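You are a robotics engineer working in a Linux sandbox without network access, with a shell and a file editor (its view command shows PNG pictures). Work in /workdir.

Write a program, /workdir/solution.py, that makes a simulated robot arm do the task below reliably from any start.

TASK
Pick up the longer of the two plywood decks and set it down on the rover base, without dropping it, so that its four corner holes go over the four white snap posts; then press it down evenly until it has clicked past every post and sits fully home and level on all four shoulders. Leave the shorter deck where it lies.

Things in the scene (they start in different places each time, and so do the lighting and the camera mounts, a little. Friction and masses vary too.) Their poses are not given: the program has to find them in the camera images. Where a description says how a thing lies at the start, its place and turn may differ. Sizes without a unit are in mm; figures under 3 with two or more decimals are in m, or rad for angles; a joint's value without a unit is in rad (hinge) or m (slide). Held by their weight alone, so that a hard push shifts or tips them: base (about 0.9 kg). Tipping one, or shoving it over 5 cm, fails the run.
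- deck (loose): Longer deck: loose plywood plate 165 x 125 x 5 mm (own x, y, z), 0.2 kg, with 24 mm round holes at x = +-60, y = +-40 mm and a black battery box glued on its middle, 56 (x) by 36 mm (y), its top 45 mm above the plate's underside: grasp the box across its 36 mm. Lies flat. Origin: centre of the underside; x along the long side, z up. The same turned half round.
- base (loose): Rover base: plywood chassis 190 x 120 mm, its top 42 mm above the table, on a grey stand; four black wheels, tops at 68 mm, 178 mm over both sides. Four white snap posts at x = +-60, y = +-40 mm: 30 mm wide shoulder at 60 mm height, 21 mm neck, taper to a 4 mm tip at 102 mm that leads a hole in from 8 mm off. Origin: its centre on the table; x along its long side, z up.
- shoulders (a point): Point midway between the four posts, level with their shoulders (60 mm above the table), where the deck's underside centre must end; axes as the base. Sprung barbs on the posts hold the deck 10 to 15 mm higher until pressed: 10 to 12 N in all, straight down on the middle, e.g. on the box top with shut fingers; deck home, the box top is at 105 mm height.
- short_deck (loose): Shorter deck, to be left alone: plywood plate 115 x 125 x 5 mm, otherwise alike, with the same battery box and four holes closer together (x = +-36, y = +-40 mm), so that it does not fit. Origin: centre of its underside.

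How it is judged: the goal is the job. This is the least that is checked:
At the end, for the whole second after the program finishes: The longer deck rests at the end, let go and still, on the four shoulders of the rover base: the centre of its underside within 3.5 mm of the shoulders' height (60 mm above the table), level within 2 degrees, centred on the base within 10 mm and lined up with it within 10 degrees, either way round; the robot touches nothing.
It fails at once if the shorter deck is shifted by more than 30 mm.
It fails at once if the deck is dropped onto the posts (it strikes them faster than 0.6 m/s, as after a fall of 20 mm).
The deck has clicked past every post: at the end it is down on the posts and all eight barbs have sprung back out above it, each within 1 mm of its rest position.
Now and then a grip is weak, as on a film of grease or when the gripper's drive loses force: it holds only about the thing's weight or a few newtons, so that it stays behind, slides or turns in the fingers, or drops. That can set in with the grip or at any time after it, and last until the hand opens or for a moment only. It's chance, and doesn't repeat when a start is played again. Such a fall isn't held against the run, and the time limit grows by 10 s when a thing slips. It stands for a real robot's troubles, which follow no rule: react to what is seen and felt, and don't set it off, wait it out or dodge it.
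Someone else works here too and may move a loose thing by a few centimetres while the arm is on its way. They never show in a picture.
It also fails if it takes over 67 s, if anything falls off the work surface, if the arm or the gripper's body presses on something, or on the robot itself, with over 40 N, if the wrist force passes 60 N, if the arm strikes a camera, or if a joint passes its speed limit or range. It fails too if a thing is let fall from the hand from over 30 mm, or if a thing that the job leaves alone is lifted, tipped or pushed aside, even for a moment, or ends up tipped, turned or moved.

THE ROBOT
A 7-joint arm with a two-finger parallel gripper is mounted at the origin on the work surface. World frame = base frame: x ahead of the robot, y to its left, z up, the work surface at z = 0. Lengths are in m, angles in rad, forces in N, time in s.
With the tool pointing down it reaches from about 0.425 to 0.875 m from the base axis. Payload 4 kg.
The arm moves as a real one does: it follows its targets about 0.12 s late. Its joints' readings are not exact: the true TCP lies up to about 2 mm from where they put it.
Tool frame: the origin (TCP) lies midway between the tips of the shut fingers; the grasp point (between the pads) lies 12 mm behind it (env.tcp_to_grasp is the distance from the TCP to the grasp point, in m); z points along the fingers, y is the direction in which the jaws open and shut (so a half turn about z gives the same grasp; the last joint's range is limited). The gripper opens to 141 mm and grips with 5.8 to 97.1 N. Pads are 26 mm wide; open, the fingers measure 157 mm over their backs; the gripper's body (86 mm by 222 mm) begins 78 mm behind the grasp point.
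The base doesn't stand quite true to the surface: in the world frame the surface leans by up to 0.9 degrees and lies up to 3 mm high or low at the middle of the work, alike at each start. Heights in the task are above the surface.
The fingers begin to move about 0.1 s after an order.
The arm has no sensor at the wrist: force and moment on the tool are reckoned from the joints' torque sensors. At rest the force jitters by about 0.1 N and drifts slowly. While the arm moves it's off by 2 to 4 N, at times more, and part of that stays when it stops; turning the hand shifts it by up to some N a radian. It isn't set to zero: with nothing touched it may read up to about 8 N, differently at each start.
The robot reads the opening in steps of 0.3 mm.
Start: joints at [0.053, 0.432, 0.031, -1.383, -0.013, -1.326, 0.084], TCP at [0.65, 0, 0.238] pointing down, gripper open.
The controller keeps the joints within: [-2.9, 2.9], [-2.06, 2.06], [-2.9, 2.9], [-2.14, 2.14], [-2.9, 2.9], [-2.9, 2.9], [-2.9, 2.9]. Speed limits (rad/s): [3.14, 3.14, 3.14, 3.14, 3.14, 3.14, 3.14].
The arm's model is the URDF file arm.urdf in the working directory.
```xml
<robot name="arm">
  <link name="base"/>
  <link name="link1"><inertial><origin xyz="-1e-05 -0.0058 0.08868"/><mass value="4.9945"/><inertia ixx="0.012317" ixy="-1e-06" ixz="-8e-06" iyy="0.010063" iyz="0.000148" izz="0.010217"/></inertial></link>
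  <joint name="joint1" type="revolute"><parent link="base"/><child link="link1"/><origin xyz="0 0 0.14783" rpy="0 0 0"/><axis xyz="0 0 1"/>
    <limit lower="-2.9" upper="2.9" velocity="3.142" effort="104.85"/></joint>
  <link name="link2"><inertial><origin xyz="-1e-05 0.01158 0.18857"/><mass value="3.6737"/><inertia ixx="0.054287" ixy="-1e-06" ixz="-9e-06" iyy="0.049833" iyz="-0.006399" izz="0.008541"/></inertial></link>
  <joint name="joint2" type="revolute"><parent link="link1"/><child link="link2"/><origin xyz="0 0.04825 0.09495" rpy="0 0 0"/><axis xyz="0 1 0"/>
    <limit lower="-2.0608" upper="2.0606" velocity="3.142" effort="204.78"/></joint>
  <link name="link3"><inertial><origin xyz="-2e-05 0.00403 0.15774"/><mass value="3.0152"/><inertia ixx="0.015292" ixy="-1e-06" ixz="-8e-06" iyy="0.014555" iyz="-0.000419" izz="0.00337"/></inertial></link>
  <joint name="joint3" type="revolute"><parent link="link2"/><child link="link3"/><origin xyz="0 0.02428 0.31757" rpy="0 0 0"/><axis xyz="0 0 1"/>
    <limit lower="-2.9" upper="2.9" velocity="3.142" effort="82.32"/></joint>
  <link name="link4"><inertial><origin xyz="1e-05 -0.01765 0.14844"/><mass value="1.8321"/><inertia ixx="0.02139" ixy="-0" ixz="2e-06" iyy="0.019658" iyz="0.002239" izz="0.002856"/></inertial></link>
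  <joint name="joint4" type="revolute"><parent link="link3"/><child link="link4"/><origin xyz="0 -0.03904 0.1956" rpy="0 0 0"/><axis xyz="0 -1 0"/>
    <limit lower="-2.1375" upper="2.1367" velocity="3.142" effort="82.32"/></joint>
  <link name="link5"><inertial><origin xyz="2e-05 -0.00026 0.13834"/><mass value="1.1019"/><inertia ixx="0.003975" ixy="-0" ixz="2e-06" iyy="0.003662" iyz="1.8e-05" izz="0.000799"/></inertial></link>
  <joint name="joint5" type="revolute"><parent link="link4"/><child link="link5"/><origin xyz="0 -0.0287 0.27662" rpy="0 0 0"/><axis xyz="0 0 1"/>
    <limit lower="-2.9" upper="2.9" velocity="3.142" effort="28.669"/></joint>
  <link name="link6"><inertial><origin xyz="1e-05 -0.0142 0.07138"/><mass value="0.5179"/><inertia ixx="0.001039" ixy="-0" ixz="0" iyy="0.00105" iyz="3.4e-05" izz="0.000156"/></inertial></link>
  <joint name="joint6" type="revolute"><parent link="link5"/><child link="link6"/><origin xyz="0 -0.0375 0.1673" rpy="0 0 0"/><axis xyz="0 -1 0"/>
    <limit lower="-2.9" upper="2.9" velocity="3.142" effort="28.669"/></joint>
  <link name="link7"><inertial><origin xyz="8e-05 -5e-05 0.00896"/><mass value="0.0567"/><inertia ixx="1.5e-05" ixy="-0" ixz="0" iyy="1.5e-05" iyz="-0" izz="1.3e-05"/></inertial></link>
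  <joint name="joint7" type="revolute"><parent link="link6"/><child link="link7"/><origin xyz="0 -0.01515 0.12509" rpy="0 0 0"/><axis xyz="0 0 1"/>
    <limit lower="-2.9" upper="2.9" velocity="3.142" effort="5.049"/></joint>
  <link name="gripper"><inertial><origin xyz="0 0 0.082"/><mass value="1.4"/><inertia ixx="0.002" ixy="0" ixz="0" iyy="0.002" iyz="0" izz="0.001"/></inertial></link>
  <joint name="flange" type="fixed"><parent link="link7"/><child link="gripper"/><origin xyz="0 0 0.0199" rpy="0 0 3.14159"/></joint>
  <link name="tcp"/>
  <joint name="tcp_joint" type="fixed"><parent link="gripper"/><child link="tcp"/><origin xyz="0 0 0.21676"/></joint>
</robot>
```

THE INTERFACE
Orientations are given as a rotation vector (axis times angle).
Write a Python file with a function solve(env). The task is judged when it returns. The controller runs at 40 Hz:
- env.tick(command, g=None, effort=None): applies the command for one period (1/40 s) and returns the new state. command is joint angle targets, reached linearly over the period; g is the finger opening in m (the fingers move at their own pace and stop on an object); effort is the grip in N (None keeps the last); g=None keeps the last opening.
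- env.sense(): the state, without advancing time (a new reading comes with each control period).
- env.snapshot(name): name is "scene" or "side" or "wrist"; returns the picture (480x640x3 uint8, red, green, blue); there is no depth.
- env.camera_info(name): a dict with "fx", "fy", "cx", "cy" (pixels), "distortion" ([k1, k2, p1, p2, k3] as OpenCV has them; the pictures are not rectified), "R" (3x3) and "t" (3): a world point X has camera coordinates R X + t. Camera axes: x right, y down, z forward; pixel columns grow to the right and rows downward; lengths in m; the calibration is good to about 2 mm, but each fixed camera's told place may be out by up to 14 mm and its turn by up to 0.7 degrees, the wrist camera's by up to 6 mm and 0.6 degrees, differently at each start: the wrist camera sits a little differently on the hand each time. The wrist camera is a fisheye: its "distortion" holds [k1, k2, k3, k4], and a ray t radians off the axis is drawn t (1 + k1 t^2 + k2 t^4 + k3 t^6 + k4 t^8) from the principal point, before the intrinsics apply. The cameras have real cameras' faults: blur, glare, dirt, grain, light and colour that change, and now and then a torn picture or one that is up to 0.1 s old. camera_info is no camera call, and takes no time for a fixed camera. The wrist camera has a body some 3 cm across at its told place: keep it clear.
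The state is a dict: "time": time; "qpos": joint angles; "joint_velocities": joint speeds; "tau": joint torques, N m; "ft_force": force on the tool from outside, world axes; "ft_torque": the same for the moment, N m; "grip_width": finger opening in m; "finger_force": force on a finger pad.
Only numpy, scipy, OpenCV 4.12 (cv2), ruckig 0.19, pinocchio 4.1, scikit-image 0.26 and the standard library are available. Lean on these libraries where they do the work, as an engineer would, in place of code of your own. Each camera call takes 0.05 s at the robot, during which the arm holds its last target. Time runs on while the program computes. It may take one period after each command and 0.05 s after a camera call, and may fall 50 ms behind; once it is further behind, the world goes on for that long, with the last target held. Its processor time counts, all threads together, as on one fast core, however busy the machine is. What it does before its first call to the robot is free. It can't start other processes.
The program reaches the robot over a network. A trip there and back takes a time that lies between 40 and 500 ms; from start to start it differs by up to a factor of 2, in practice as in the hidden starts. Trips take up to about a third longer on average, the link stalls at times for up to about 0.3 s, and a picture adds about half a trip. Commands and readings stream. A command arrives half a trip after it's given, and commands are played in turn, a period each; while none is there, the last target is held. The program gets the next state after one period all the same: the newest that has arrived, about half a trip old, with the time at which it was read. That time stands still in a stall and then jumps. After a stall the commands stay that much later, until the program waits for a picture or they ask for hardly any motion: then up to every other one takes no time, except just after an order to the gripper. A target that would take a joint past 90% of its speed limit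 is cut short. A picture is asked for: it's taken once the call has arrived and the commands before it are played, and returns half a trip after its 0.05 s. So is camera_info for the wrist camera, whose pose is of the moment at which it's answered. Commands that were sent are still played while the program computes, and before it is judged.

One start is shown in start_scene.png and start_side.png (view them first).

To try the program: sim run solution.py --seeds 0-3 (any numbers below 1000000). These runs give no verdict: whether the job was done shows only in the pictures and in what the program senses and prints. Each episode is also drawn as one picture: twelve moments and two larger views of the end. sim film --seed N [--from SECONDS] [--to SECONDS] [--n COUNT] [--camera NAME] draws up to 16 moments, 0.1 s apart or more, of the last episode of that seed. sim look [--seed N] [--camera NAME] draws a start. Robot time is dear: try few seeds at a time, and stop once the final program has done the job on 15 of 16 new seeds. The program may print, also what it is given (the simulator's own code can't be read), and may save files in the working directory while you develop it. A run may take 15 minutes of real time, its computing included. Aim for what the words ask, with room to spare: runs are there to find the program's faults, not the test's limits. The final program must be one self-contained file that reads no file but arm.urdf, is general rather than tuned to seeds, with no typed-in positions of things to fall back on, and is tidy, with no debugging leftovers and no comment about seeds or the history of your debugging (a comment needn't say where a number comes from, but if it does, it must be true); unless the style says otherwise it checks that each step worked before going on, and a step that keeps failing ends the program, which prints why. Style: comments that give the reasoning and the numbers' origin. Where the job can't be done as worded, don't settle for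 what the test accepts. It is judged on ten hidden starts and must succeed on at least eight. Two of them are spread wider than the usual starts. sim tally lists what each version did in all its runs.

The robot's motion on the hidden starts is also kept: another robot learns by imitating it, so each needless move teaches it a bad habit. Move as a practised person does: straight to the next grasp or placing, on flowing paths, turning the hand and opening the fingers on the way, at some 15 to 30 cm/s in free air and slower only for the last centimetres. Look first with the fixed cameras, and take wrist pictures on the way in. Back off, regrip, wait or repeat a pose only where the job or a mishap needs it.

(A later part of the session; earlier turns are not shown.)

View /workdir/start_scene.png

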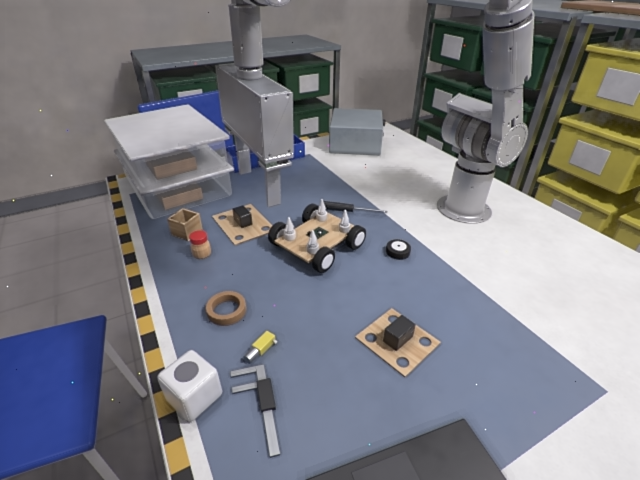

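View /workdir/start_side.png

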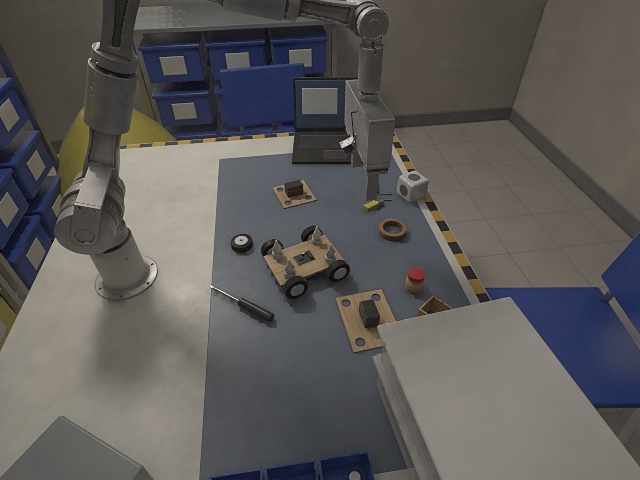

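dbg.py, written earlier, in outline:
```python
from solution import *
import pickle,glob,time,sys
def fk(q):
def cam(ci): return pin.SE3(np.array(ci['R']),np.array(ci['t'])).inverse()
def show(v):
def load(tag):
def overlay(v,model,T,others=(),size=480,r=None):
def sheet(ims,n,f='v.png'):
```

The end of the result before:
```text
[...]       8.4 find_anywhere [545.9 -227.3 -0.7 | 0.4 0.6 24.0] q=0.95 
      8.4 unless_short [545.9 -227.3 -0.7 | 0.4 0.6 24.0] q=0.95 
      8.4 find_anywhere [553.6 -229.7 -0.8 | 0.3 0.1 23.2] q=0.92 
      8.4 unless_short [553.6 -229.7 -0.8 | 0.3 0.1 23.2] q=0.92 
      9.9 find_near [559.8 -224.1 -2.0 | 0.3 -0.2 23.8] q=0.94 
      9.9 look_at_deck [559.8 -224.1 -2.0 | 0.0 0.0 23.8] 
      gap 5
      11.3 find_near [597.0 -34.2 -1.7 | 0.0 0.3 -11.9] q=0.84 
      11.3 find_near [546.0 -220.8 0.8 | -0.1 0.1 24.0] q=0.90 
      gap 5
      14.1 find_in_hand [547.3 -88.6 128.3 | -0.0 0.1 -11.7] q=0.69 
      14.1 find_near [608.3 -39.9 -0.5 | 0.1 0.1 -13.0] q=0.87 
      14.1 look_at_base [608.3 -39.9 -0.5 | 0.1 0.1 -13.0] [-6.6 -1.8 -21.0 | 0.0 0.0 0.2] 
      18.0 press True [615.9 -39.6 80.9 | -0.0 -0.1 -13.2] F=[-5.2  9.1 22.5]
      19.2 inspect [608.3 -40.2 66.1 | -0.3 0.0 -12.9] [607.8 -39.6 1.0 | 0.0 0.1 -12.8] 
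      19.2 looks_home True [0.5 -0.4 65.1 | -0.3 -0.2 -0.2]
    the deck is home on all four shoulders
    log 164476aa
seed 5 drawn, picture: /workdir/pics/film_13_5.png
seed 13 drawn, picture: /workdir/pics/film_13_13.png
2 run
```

```bash
cd /workdir; cat > t9.py <<'E'
from dbg import *
L,V=load('eb29ecfb'); trace(L,13.3,19,3)
for tag in('eb29ecfb','164476aa','9b4a9e4a'):
  L,V=load(tag)
  for n,im,s,k in L['pics']:
    if n=='wrist':
        q=np.array(s['qpos']); vel=(fk(q+0.001*np.array(s['joint_velocities'])).translation-fk(q).translation)*1e6
        print(tag,'%.2f'%s['time'],'cmd',show(fk(L['ticks'][k-1][0])),'last %.2f'%L['ticks'][k-1][3]['time'],show(fk(L['ticks'][k-1][3]['qpos'])),'now',show(fk(q)),vel.round(0))
E
export OMP_NUM_THREADS=1; python t9.py
```

```text
411 13.32 [468.3 169.5 152.7 | -0.0 -0.0 -12.0] [474.8 232.6 152.9 | 0.1 -0.2 -20.1] [ 2.3 -1.8 -2.7] [-0.86 -0.79 -0.36] 35.9 39.9
414 13.40 [467.3 156.4 152.6 | -0.0 -0.0 -10.1] [473.5 211.3 153.0 | -0.0 -0.2 -17.3] [ 0.4 -2.3 -1.6] [-0.73 -0.11  0.08] 35.9 39.9
417 13.47 [466.6 147.6 152.5 | -0.0 -0.0 -8.9] [472.2 192.2 153.0 | -0.1 -0.2 -14.7] [ 2.  -3.1 -2.1] [-1.02 -0.59 -0.11] 35.9 39.9
420 13.55 [466.2 143.1 152.4 | -0.0 -0.0 -8.3] [470.2 174.4 152.9 | -0.2 0.0 -12.3] [ 1.5 -2.9 -2. ] [-0.9  -0.48 -0.05] 35.9 39.9
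423 13.62 [466.1 141.4 152.4 | -0.0 -0.0 -8.1] [469.1 158.4 152.7 | -0.2 0.1 -10.6] [ 0.9 -4.1 -2.8] [-1.35 -0.4   0.12] 35.9 39.9
426 13.70 [466.1 141.2 152.4 | -0.0 -0.0 -8.0] [469.1 145.3 152.8 | -0.3 0.1 -9.7] [ 1.  -3.  -3.2] [-0.91 -0.45 -0.04] 35.9 39.9
429 13.77 [466.1 141.2 152.4 | -0.0 0.0 -8.0] [468.6 139.1 152.7 | -0.3 0.1 -9.0] [ 2.2 -3.8 -2.6] [-1.02 -0.77 -0.19] 35.9 39.9
432 14.09 [466.1 141.1 152.4 | -0.0 -0.0 -8.0] [466.5 142.2 152.3 | 0.0 -0.0 -7.9] [ 0.8 -3.8 -2.5] [-1.28 -0.3   0.21] 35.9 39.9
435 14.16 [466.6 140.3 151.9 | -0.0 -0.0 -8.0] [466.4 141.5 152.3 | 0.0 -0.0 -8.0] [ 0.8 -3.4 -2.9] [-1.23 -0.33  0.19] 35.9 39.9
438 14.24 [468.1 137.4 150.5 | -0.0 -0.0 -8.1] [466.1 141.7 152.3 | 0.0 0.0 -7.9] [ 1.2 -3.1 -3. ] [-1.18 -0.48  0.09] 35.9 39.9
441 14.32 [471.3 131.6 147.6 | -0.0 -0.0 -8.2] [465.8 142.5 152.3 | 0.0 0.0 -7.8] [ 1.3 -3.5 -3.7] [-1.43 -0.58  0.1 ] 35.9 39.9
444 14.38 [475.9 123.3 143.5 | -0.0 -0.0 -8.3] [465.7 143.1 152.3 | 0.0 0.0 -7.7] [-0.4 -1.3 -3.2] [-1.07 -0.16  0.26] 35.9 39.9
447 14.47 [481.1 113.7 138.8 | -0.0 -0.0 -8.4] [468.0 139.1 152.1 | 0.1 -0.2 -7.8] [ 0.4 -2.7 -0.6] [-1.03 -0.15  0.22] 35.9 39.9
450 14.54 [486.4 104.0 134.0 | -0.0 -0.0 -8.6] [471.1 133.0 149.4 | 0.1 -0.2 -7.9] [-0.5 -2.  -1.8] [-0.89  0.04  0.28] 35.9 39.9
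453 14.62 [491.2 95.4 129.7 | -0.0 -0.0 -8.7] [475.0 124.5 144.9 | 0.0 -0.1 -8.1] [ 1.1 -1.8 -1.1] [-0.61 -0.32  0.03] 35.9 39.9
456 14.68 [494.7 89.0 126.5 | -0.0 -0.0 -8.8] [478.6 115.5 139.9 | -0.0 0.0 -8.3] [ 0.7 -4.  -1.3] [-1.22 -0.18  0.28] 35.9 39.9
459 14.77 [496.5 85.7 124.7 | -0.0 -0.0 -8.9] [483.5 104.2 133.8 | -0.1 0.2 -8.6] [-0.5 -3.8 -0.3] [-0.8   0.3   0.39] 35.9 39.9
462 14.84 [497.1 84.5 124.0 | -0.0 -0.0 -8.9] [488.8 95.3 129.6 | -0.1 0.1 -8.8] [ 0.8 -2.4 -1.8] [-0.68 -0.16  0.11] 35.9 39.9
465 14.91 [497.2 84.4 123.2 | -0.0 0.0 -8.9] [493.0 88.2 126.8 | -0.0 0.1 -9.1] [ 0.8 -4.6 -2.5] [-1.51 -0.21  0.35] 35.9 39.9
468 14.99 [497.2 84.4 121.3 | -0.0 0.0 -8.9] [497.2 81.4 124.9 | -0.1 -0.2 -9.4] [ 0.6 -5.3 -2. ] [-1.38  0.    0.41] 35.9 39.9
471 15.07 [497.2 84.4 119.2 | -0.0 0.0 -8.9] [497.6 81.7 124.0 | -0.0 -0.1 -9.2] [ 0.8 -4.8 -2.5] [-1.3  -0.26  0.21] 35.9 39.9
474 15.14 [497.2 84.4 117.6 | -0.0 0.0 -8.9] [497.2 84.8 123.1 | 0.0 -0.0 -8.9] [ 0.5 -4.3 -2.7] [-1.54 -0.27  0.31] 35.9 39.9
477 15.22 [497.2 84.4 116.8 | -0.0 0.0 -8.9] [497.4 86.3 122.0 | 0.1 -0.0 -8.8] [-0.6 -3.5 -2.8] [-1.28  0.11  0.46] 35.9 39.9
480 15.26 [497.2 84.4 115.9 | -0.0 0.0 -8.9] [497.9 85.5 121.4 | 0.1 -0.0 -8.8] [ 0.2 -2.3 -1.8] [-0.79 -0.14  0.12] 35.9 39.9
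483 15.26 [497.2 84.4 115.3 | -0.0 0.0 -8.9] [497.9 85.5 121.4 | 0.1 -0.0 -8.8] [ 0.2 -2.3 -1.8] [-0.79 -0.14  0.12] 35.9 39.9
486 15.43 [497.2 84.4 114.3 | -0.0 0.0 -8.9] [498.9 85.2 118.3 | 0.1 -0.2 -8.9] [ 1.7 -3.3 -2.8] [-1.2  -0.54  0.04] 35.9 39.9
489 15.52 [497.2 84.4 112.4 | -0.0 0.0 -8.9] [497.9 85.9 117.6 | 0.0 -0.1 -8.8] [ 1.  -4.1 -2. ] [-1.3  -0.33  0.2 ] 35.9 39.9
492 15.59 [497.2 84.4 111.2 | -0.0 0.0 -8.9] [497.4 85.9 116.8 | 0.0 -0.0 -9.0] [ 1.7 -3.5 -2.5] [-1.1  -0.52  0.04] 35.9 39.9
495 15.67 [497.2 84.4 110.5 | -0.0 0.0 -8.9] [497.1 85.4 116.0 | 0.0 0.0 -8.9] [ 1.2 -3.8 -2.1] [-1.23 -0.4   0.14] 35.9 39.9
498 15.74 [497.2 84.4 109.8 | -0.0 0.0 -8.9] [497.2 85.4 115.1 | 0.0 -0.0 -8.9] [ 0.7 -3.3 -1.6] [-1.11 -0.18  0.23] 35.9 39.9
501 15.82 [497.2 84.4 108.8 | -0.0 0.0 -8.9] [497.2 84.9 113.5 | -0.0 -0.0 -8.9] [ 1.1 -2.7 -2.1] [-0.92 -0.35  0.09] 35.9 39.9
504 15.89 [497.2 84.4 107.4 | -0.0 0.0 -8.9] [497.1 84.5 112.0 | -0.0 0.0 -8.9] [ 0.1 -2.6 -1.5] [-0.71  0.02  0.24] 35.9 39.9
507 15.97 [497.2 84.4 105.8 | -0.0 0.0 -8.9] [497.1 84.2 111.0 | -0.0 0.0 -8.9] [ 0.6 -3.3 -1.6] [-0.97 -0.13  0.21] 35.9 39.9
510 16.04 [497.2 84.4 104.8 | -0.0 0.0 -8.9] [497.2 84.0 110.3 | -0.0 -0.0 -8.9] [ 0.4 -3.3 -2.1] [-1.1  -0.14  0.25] 35.9 39.9
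513 16.12 [497.2 84.4 104.1 | -0.0 0.0 -8.9] [497.3 83.9 109.4 | -0.0 -0.0 -8.9] [ 0.4 -3.2 -1.5] [-0.98 -0.12  0.22] 35.9 39.9
516 16.18 [497.2 84.4 103.3 | -0.0 0.0 -8.9] [497.4 83.8 108.4 | -0.0 -0.0 -9.0] [ 1.4 -4.3 -2.3] [-1.46 -0.51  0.14] 35.9 39.9
519 16.27 [497.2 84.4 102.1 | -0.0 0.0 -8.9] [497.5 83.8 106.8 | -0.0 -0.0 -9.1] [ 1.6 -4.5 -2.1] [-1.52 -0.6   0.03] 35.9 39.9
522 16.33 [497.2 84.4 100.7 | -0.0 0.0 -8.9] [497.9 83.6 105.6 | -0.0 -0.1 -9.1] [ 2.3 -5.  -2. ] [-1.63 -0.78 -0.01] 35.9 39.9
525 16.42 [497.2 84.4 99.3 | -0.0 0.0 -8.9] [498.1 83.3 104.5 | 0.0 -0.1 -9.1] [ 1.6 -4.4 -2.3] [-1.48 -0.58  0.07] 35.9 39.9
528 16.49 [497.2 84.4 98.3 | -0.0 0.0 -8.9] [498.1 83.2 103.8 | 0.0 -0.1 -9.1] [ 2.4 -5.2 -1.4] [-1.62 -0.76 -0.01] 35.9 39.9
531 16.57 [497.2 84.4 97.5 | -0.0 0.0 -8.9] [498.3 83.0 102.8 | 0.0 -0.1 -9.1] [ 2.3 -3.6 -1.1] [-1.11 -0.69 -0.12] 35.9 39.9
534 16.64 [497.2 84.4 96.6 | -0.0 0.0 -8.9] [498.5 82.7 101.5 | 0.0 -0.2 -9.1] [ 2.1 -2.7 -0. ] [-0.66 -0.55 -0.14] 35.9 39.9
537 16.72 [497.2 84.4 95.3 | -0.0 0.0 -8.9] [498.5 82.2 100.2 | 0.0 -0.1 -9.2] [ 1.5 -3.4 -1.2] [-1.04 -0.43  0.1 ] 35.9 39.9
540 16.79 [497.2 84.4 94.0 | -0.0 0.0 -8.9] [498.5 81.8 99.1 | 0.0 -0.1 -9.2] [ 1.4 -6.7  0.7] [-1.59 -0.3   0.31] 35.9 39.9
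543 16.87 [497.2 84.4 92.9 | -0.0 0.0 -8.9] [498.6 82.4 98.3 | 0.0 -0.1 -9.1] [ 1.1 -5.4  1.5] [-1.31 -0.09  0.46] 35.9 39.9
546 16.94 [497.2 84.4 92.1 | -0.0 0.0 -8.9] [498.5 82.8 97.5 | -0.0 -0.1 -9.0] [ 2.5 -5.1  1.3] [-1.32 -0.54  0.24] 35.9 39.9
549 17.02 [497.2 84.4 91.3 | -0.0 0.0 -8.9] [498.3 83.3 96.4 | -0.0 -0.1 -9.0] [ 2.4 -5.9  0.4] [-1.74 -0.6   0.36] 35.9 39.9
552 17.09 [497.2 84.4 90.3 | -0.0 0.0 -8.9] [498.0 83.6 95.0 | -0.0 -0.1 -8.9] [ 2.  -5.6  0.2] [-1.67 -0.44  0.44] 35.9 39.9
555 17.16 [497.2 84.4 88.9 | -0.0 0.0 -8.9] [497.7 83.9 93.9 | -0.0 -0.1 -8.9] [ 3.1 -5.4  0.7] [-1.53 -0.78  0.19] 35.9 39.9
558 17.24 [497.2 84.4 87.6 | -0.0 0.0 -8.9] [497.5 84.0 92.9 | -0.0 -0.0 -8.8] [ 3.6 -4.6  1.5] [-1.44 -1.14 -0.13] 35.9 39.9
561 17.32 [497.2 84.4 86.7 | -0.0 0.0 -8.9] [497.5 83.7 92.3 | -0.1 -0.0 -8.7] [ 1.7 -4.5  3.7] [-1.4  -0.56  0.07] 35.9 39.9
564 17.39 [497.2 84.4 86.1 | -0.0 0.0 -8.9] [497.5 83.5 91.5 | -0.1 -0.0 -8.7] [ 1.2 -5.1  5.5] [-1.62 -0.43  0.16] 35.9 39.9
567 17.47 [497.2 84.4 85.3 | -0.0 0.0 -8.9] [497.5 83.3 90.6 | -0.2 -0.0 -8.8] [ 1.4 -5.2  6.6] [-1.74 -0.54  0.15] 35.9 39.9
570 17.54 [497.2 84.4 84.4 | -0.0 0.0 -8.9] [497.5 83.2 89.6 | -0.2 -0.0 -8.7] [ 1.5 -5.3  8.3] [-1.78 -0.57  0.15] 35.9 39.9
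573 17.62 [497.2 84.4 83.5 | -0.0 0.0 -8.9] [497.4 83.1 88.9 | -0.2 0.0 -8.7] [ 0.9 -4.7  9.6] [-1.62 -0.39  0.16] 35.9 39.9
576 17.69 [497.2 84.4 82.7 | -0.0 0.0 -8.9] [497.4 83.1 88.1 | -0.2 0.0 -8.7] [ 1.8 -5.4  7.8] [-1.94 -0.55  0.16] 35.9 39.9
579 17.77 [497.2 84.4 81.9 | -0.0 0.0 -8.9] [497.3 83.1 86.7 | -0.2 0.0 -8.7] [ 1.8 -6.2  2.3] [-2.06 -0.58  0.18] 35.9 39.9
582 17.84 [497.2 84.4 80.6 | -0.0 0.0 -8.9] [497.3 83.0 85.5 | -0.2 -0.0 -8.8] [ 1.4 -6.4  2.3] [-2.23 -0.57  0.22] 35.9 39.9
585 17.92 [497.2 84.4 79.3 | -0.0 0.0 -8.9] [497.3 82.9 84.5 | -0.2 -0.0 -8.8] [ 2.8 -6.3  3.4] [-1.94 -0.85  0.02] 35.9 39.9
588 17.99 [497.2 84.4 78.2 | -0.0 0.0 -8.9] [497.2 82.8 83.4 | -0.2 -0.0 -8.8] [ 3.7 -6.2  2.4] [-1.98 -1.18 -0.17] 35.9 39.9
591 18.07 [497.2 84.4 77.2 | -0.0 0.0 -8.9] [497.2 82.7 82.4 | -0.1 -0.0 -8.8] [ 3.  -7.5  1.3] [-2.41 -0.81  0.12] 35.9 39.9
594 18.14 [497.2 84.4 76.1 | -0.0 0.0 -8.9] [496.4 84.0 80.4 | 0.0 0.1 -8.8] [ 1.8 -7.8 -3.5] [-2.11 -0.51  0.34] 35.9 39.9
597 18.22 [497.2 84.4 74.3 | -0.0 0.0 -8.9] [494.9 87.7 78.8 | 0.2 0.3 -8.8] [-0.7 -4.8  0.8] [-1.46  0.13  0.54] 35.9 39.9
600 18.29 [497.2 84.4 72.6 | -0.0 0.0 -8.9] [494.8 89.0 78.4 | 0.2 0.3 -8.8] [ 0.8 -5.3  4.3] [-1.48 -0.69  0.04] 35.9 40.0
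603 18.36 [497.2 84.4 72.0 | -0.0 0.0 -8.9] [495.1 88.9 78.1 | 0.2 0.3 -8.8] [-2.2 -3.9  9.7] [-0.85 -0.16  0.09] 35.9 40.0
606 18.44 [497.2 84.4 71.8 | -0.0 0.0 -8.9] [495.2 88.9 78.0 | 0.2 0.2 -8.8] [-4.9 -4.6 19. ] [-0.82  0.41  0.1 ] 35.9 40.1
609 18.52 [497.2 84.4 74.8 | -0.0 -0.0 -8.9] [495.2 88.9 77.9 | 0.2 0.3 -8.8] [-8.4 -4.3 31.3] [-0.61  1.23  0.08] 35.9 40.1
612 18.59 [497.2 84.4 77.9 | 0.0 -0.0 -8.9] [495.6 88.8 77.8 | 0.2 0.2 -8.7] [-10.5  -1.8  40.8] [0.18 1.84 0.11] 35.9 40.1
615 18.67 [497.2 84.4 78.0 | 0.0 -0.0 -8.9] [495.9 88.8 77.8 | 0.2 0.2 -8.7] [-12.3  -4.2  44.5] [-0.57  2.33  0.31] 35.9 40.1
618 18.73 [497.2 84.4 79.1 | -0.0 -0.0 -8.9] [495.9 88.8 77.8 | 0.2 0.1 -8.7] [-12.1  -3.7  45.4] [-0.43  2.25  0.25] 35.9 40.1
621 18.82 [497.2 84.4 82.6 | -0.0 -0.0 -8.9] [495.9 88.8 77.8 | 0.2 0.1 -8.7] [-9.1 -4.4 33.6] [-0.67  1.61  0.31] 35.9 40.1
624 18.88 [497.2 84.4 89.8 | -0.0 -0.0 -8.9] [495.9 88.8 77.9 | 0.2 0.1 -8.7] [-3.8 -4.1 19.6] [-0.93  0.59  0.14] 36.1 11.2
627 18.97 [497.2 84.4 100.1 | -0.0 -0.0 -8.9] [496.2 90.3 76.8 | 0.3 0.0 -8.6] [-0.2 -2.3  1.3] [-0.98 -0.    0.34] 43.6 0.0
eb29ecfb 3.25 cmd [403.1 390.5 132.4 | 0.0 0.0 -75.2] last 3.00 [405.9 385.9 137.6 | 0.2 -0.2 -73.4] now [402.7 390.7 134.2 | 0.1 -0.1 -75.0] [ 5. -5. -9.]
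eb29ecfb 7.36 cmd [465.5 140.8 151.4 | 0.0 0.0 -8.2] last 7.12 [465.6 140.5 151.7 | -0.0 0.2 -9.1] now [465.1 142.8 151.4 | 0.0 0.1 -7.9] [-4. 14.  0.]
eb29ecfb 8.78 cmd [465.5 140.8 154.0 | -0.0 0.0 -8.2] last 8.07 [464.2 140.7 153.0 | -0.0 0.1 -8.1] now [465.5 140.8 154.0 | -0.0 0.0 -8.2] [-0. -1. -0.]
eb29ecfb 10.35 cmd [467.0 271.4 131.0 | 0.5 0.4 -25.6] last 10.09 [469.1 259.4 135.5 | 0.6 -0.1 -24.6] now [468.4 270.2 132.4 | 0.6 0.1 -25.8] [-3.  7. -7.]
eb29ecfb 14.04 cmd [466.1 141.2 152.4 | -0.0 0.0 -8.0] last 13.80 [468.4 138.3 152.7 | -0.3 0.0 -8.8] now [466.4 143.3 152.4 | 0.0 -0.0 -7.8] [  2. -21.   1.]
eb29ecfb 19.79 cmd [497.2 84.4 147.9 | -0.0 -0.0 -8.9] last 19.49 [496.5 86.0 130.1 | 0.1 0.1 -8.8] now [496.8 84.7 147.0 | 0.0 0.1 -8.9] [-1. -3.  6.]
164476aa 2.80 cmd [519.3 -280.5 126.7 | -0.0 0.0 6.8] last 2.54 [520.3 -277.9 134.9 | -0.3 -0.1 6.2] now [520.0 -279.7 128.2 | -0.0 -0.1 6.9] [ 3.  7. -9.]
164476aa 6.78 cmd [555.3 -102.5 149.0 | -0.0 -0.0 -6.8] last 6.52 [555.2 -104.7 149.9 | 0.1 0.1 -6.7] now [555.1 -103.1 149.2 | -0.0 0.0 -6.9] [ 0.  2. -1.]
164476aa 8.36 cmd [555.3 -102.5 154.0 | 0.0 -0.0 -6.8] last 7.60 [554.6 -102.4 153.4 | 0.0 0.1 -6.8] now [555.3 -102.6 154.0 | -0.0 -0.0 -6.8] [-0. -0.  0.]
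164476aa 9.90 cmd [547.3 -228.1 126.3 | 0.4 0.6 24.0] last 9.64 [546.2 -225.6 131.8 | 0.0 0.2 21.3] now [548.6 -227.2 128.3 | 0.3 0.4 24.2] [18. 43. -9.]
164476aa 14.14 cmd [554.4 -86.9 149.5 | 0.0 0.0 -11.9] last 13.89 [554.2 -90.3 149.2 | -0.0 0.3 -11.1] now [554.1 -88.2 149.4 | -0.0 0.1 -12.0] [0. 3. 1.]
164476aa 19.23 cmd [615.2 -39.7 150.9 | -0.0 -0.0 -13.2] last 18.98 [615.0 -39.6 141.8 | 0.0 0.0 -13.2] now [614.7 -40.0 150.4 | -0.0 0.0 -13.3] [-2. -2.  1.]
9b4a9e4a 2.91 cmd [445.0 -369.1 125.8 | -0.0 -0.0 -38.8] last 2.74 [443.6 -365.8 127.3 | 0.1 0.1 -38.7] now [444.3 -368.5 126.0 | 0.1 0.0 -38.9] [ 8. -1. -2.]
9b4a9e4a 8.66 cmd [516.7 68.9 154.0 | 0.0 -0.0 -11.3] last 8.18 [516.6 68.9 153.5 | -0.0 0.1 -11.3] now [516.6 68.9 153.5 | -0.0 0.1 -11.3] [-0.  0. -0.]
9b4a9e4a 9.99 cmd [474.4 -19.0 127.9 | 0.4 0.1 -12.2] last 9.82 [475.1 -20.7 129.7 | 0.2 0.2 -12.7] now [474.8 -18.3 128.1 | 0.4 0.1 -12.1] [16. 55. -1.]
9b4a9e4a 13.99 cmd [514.5 79.8 152.1 | 0.0 0.0 -11.5] last 13.81 [513.4 77.6 152.8 | 0.1 -0.1 -11.5] now [514.2 79.0 152.2 | -0.0 -0.0 -11.5] [ 2.  0. -2.]
9b4a9e4a 18.96 cmd [567.5 124.4 154.2 | 0.0 -0.0 -12.4] last 18.74 [567.4 124.5 144.8 | -0.0 -0.0 -12.3] now [567.3 124.4 153.5 | -0.0 0.0 -12.4] [-2. -1.  4.]
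```

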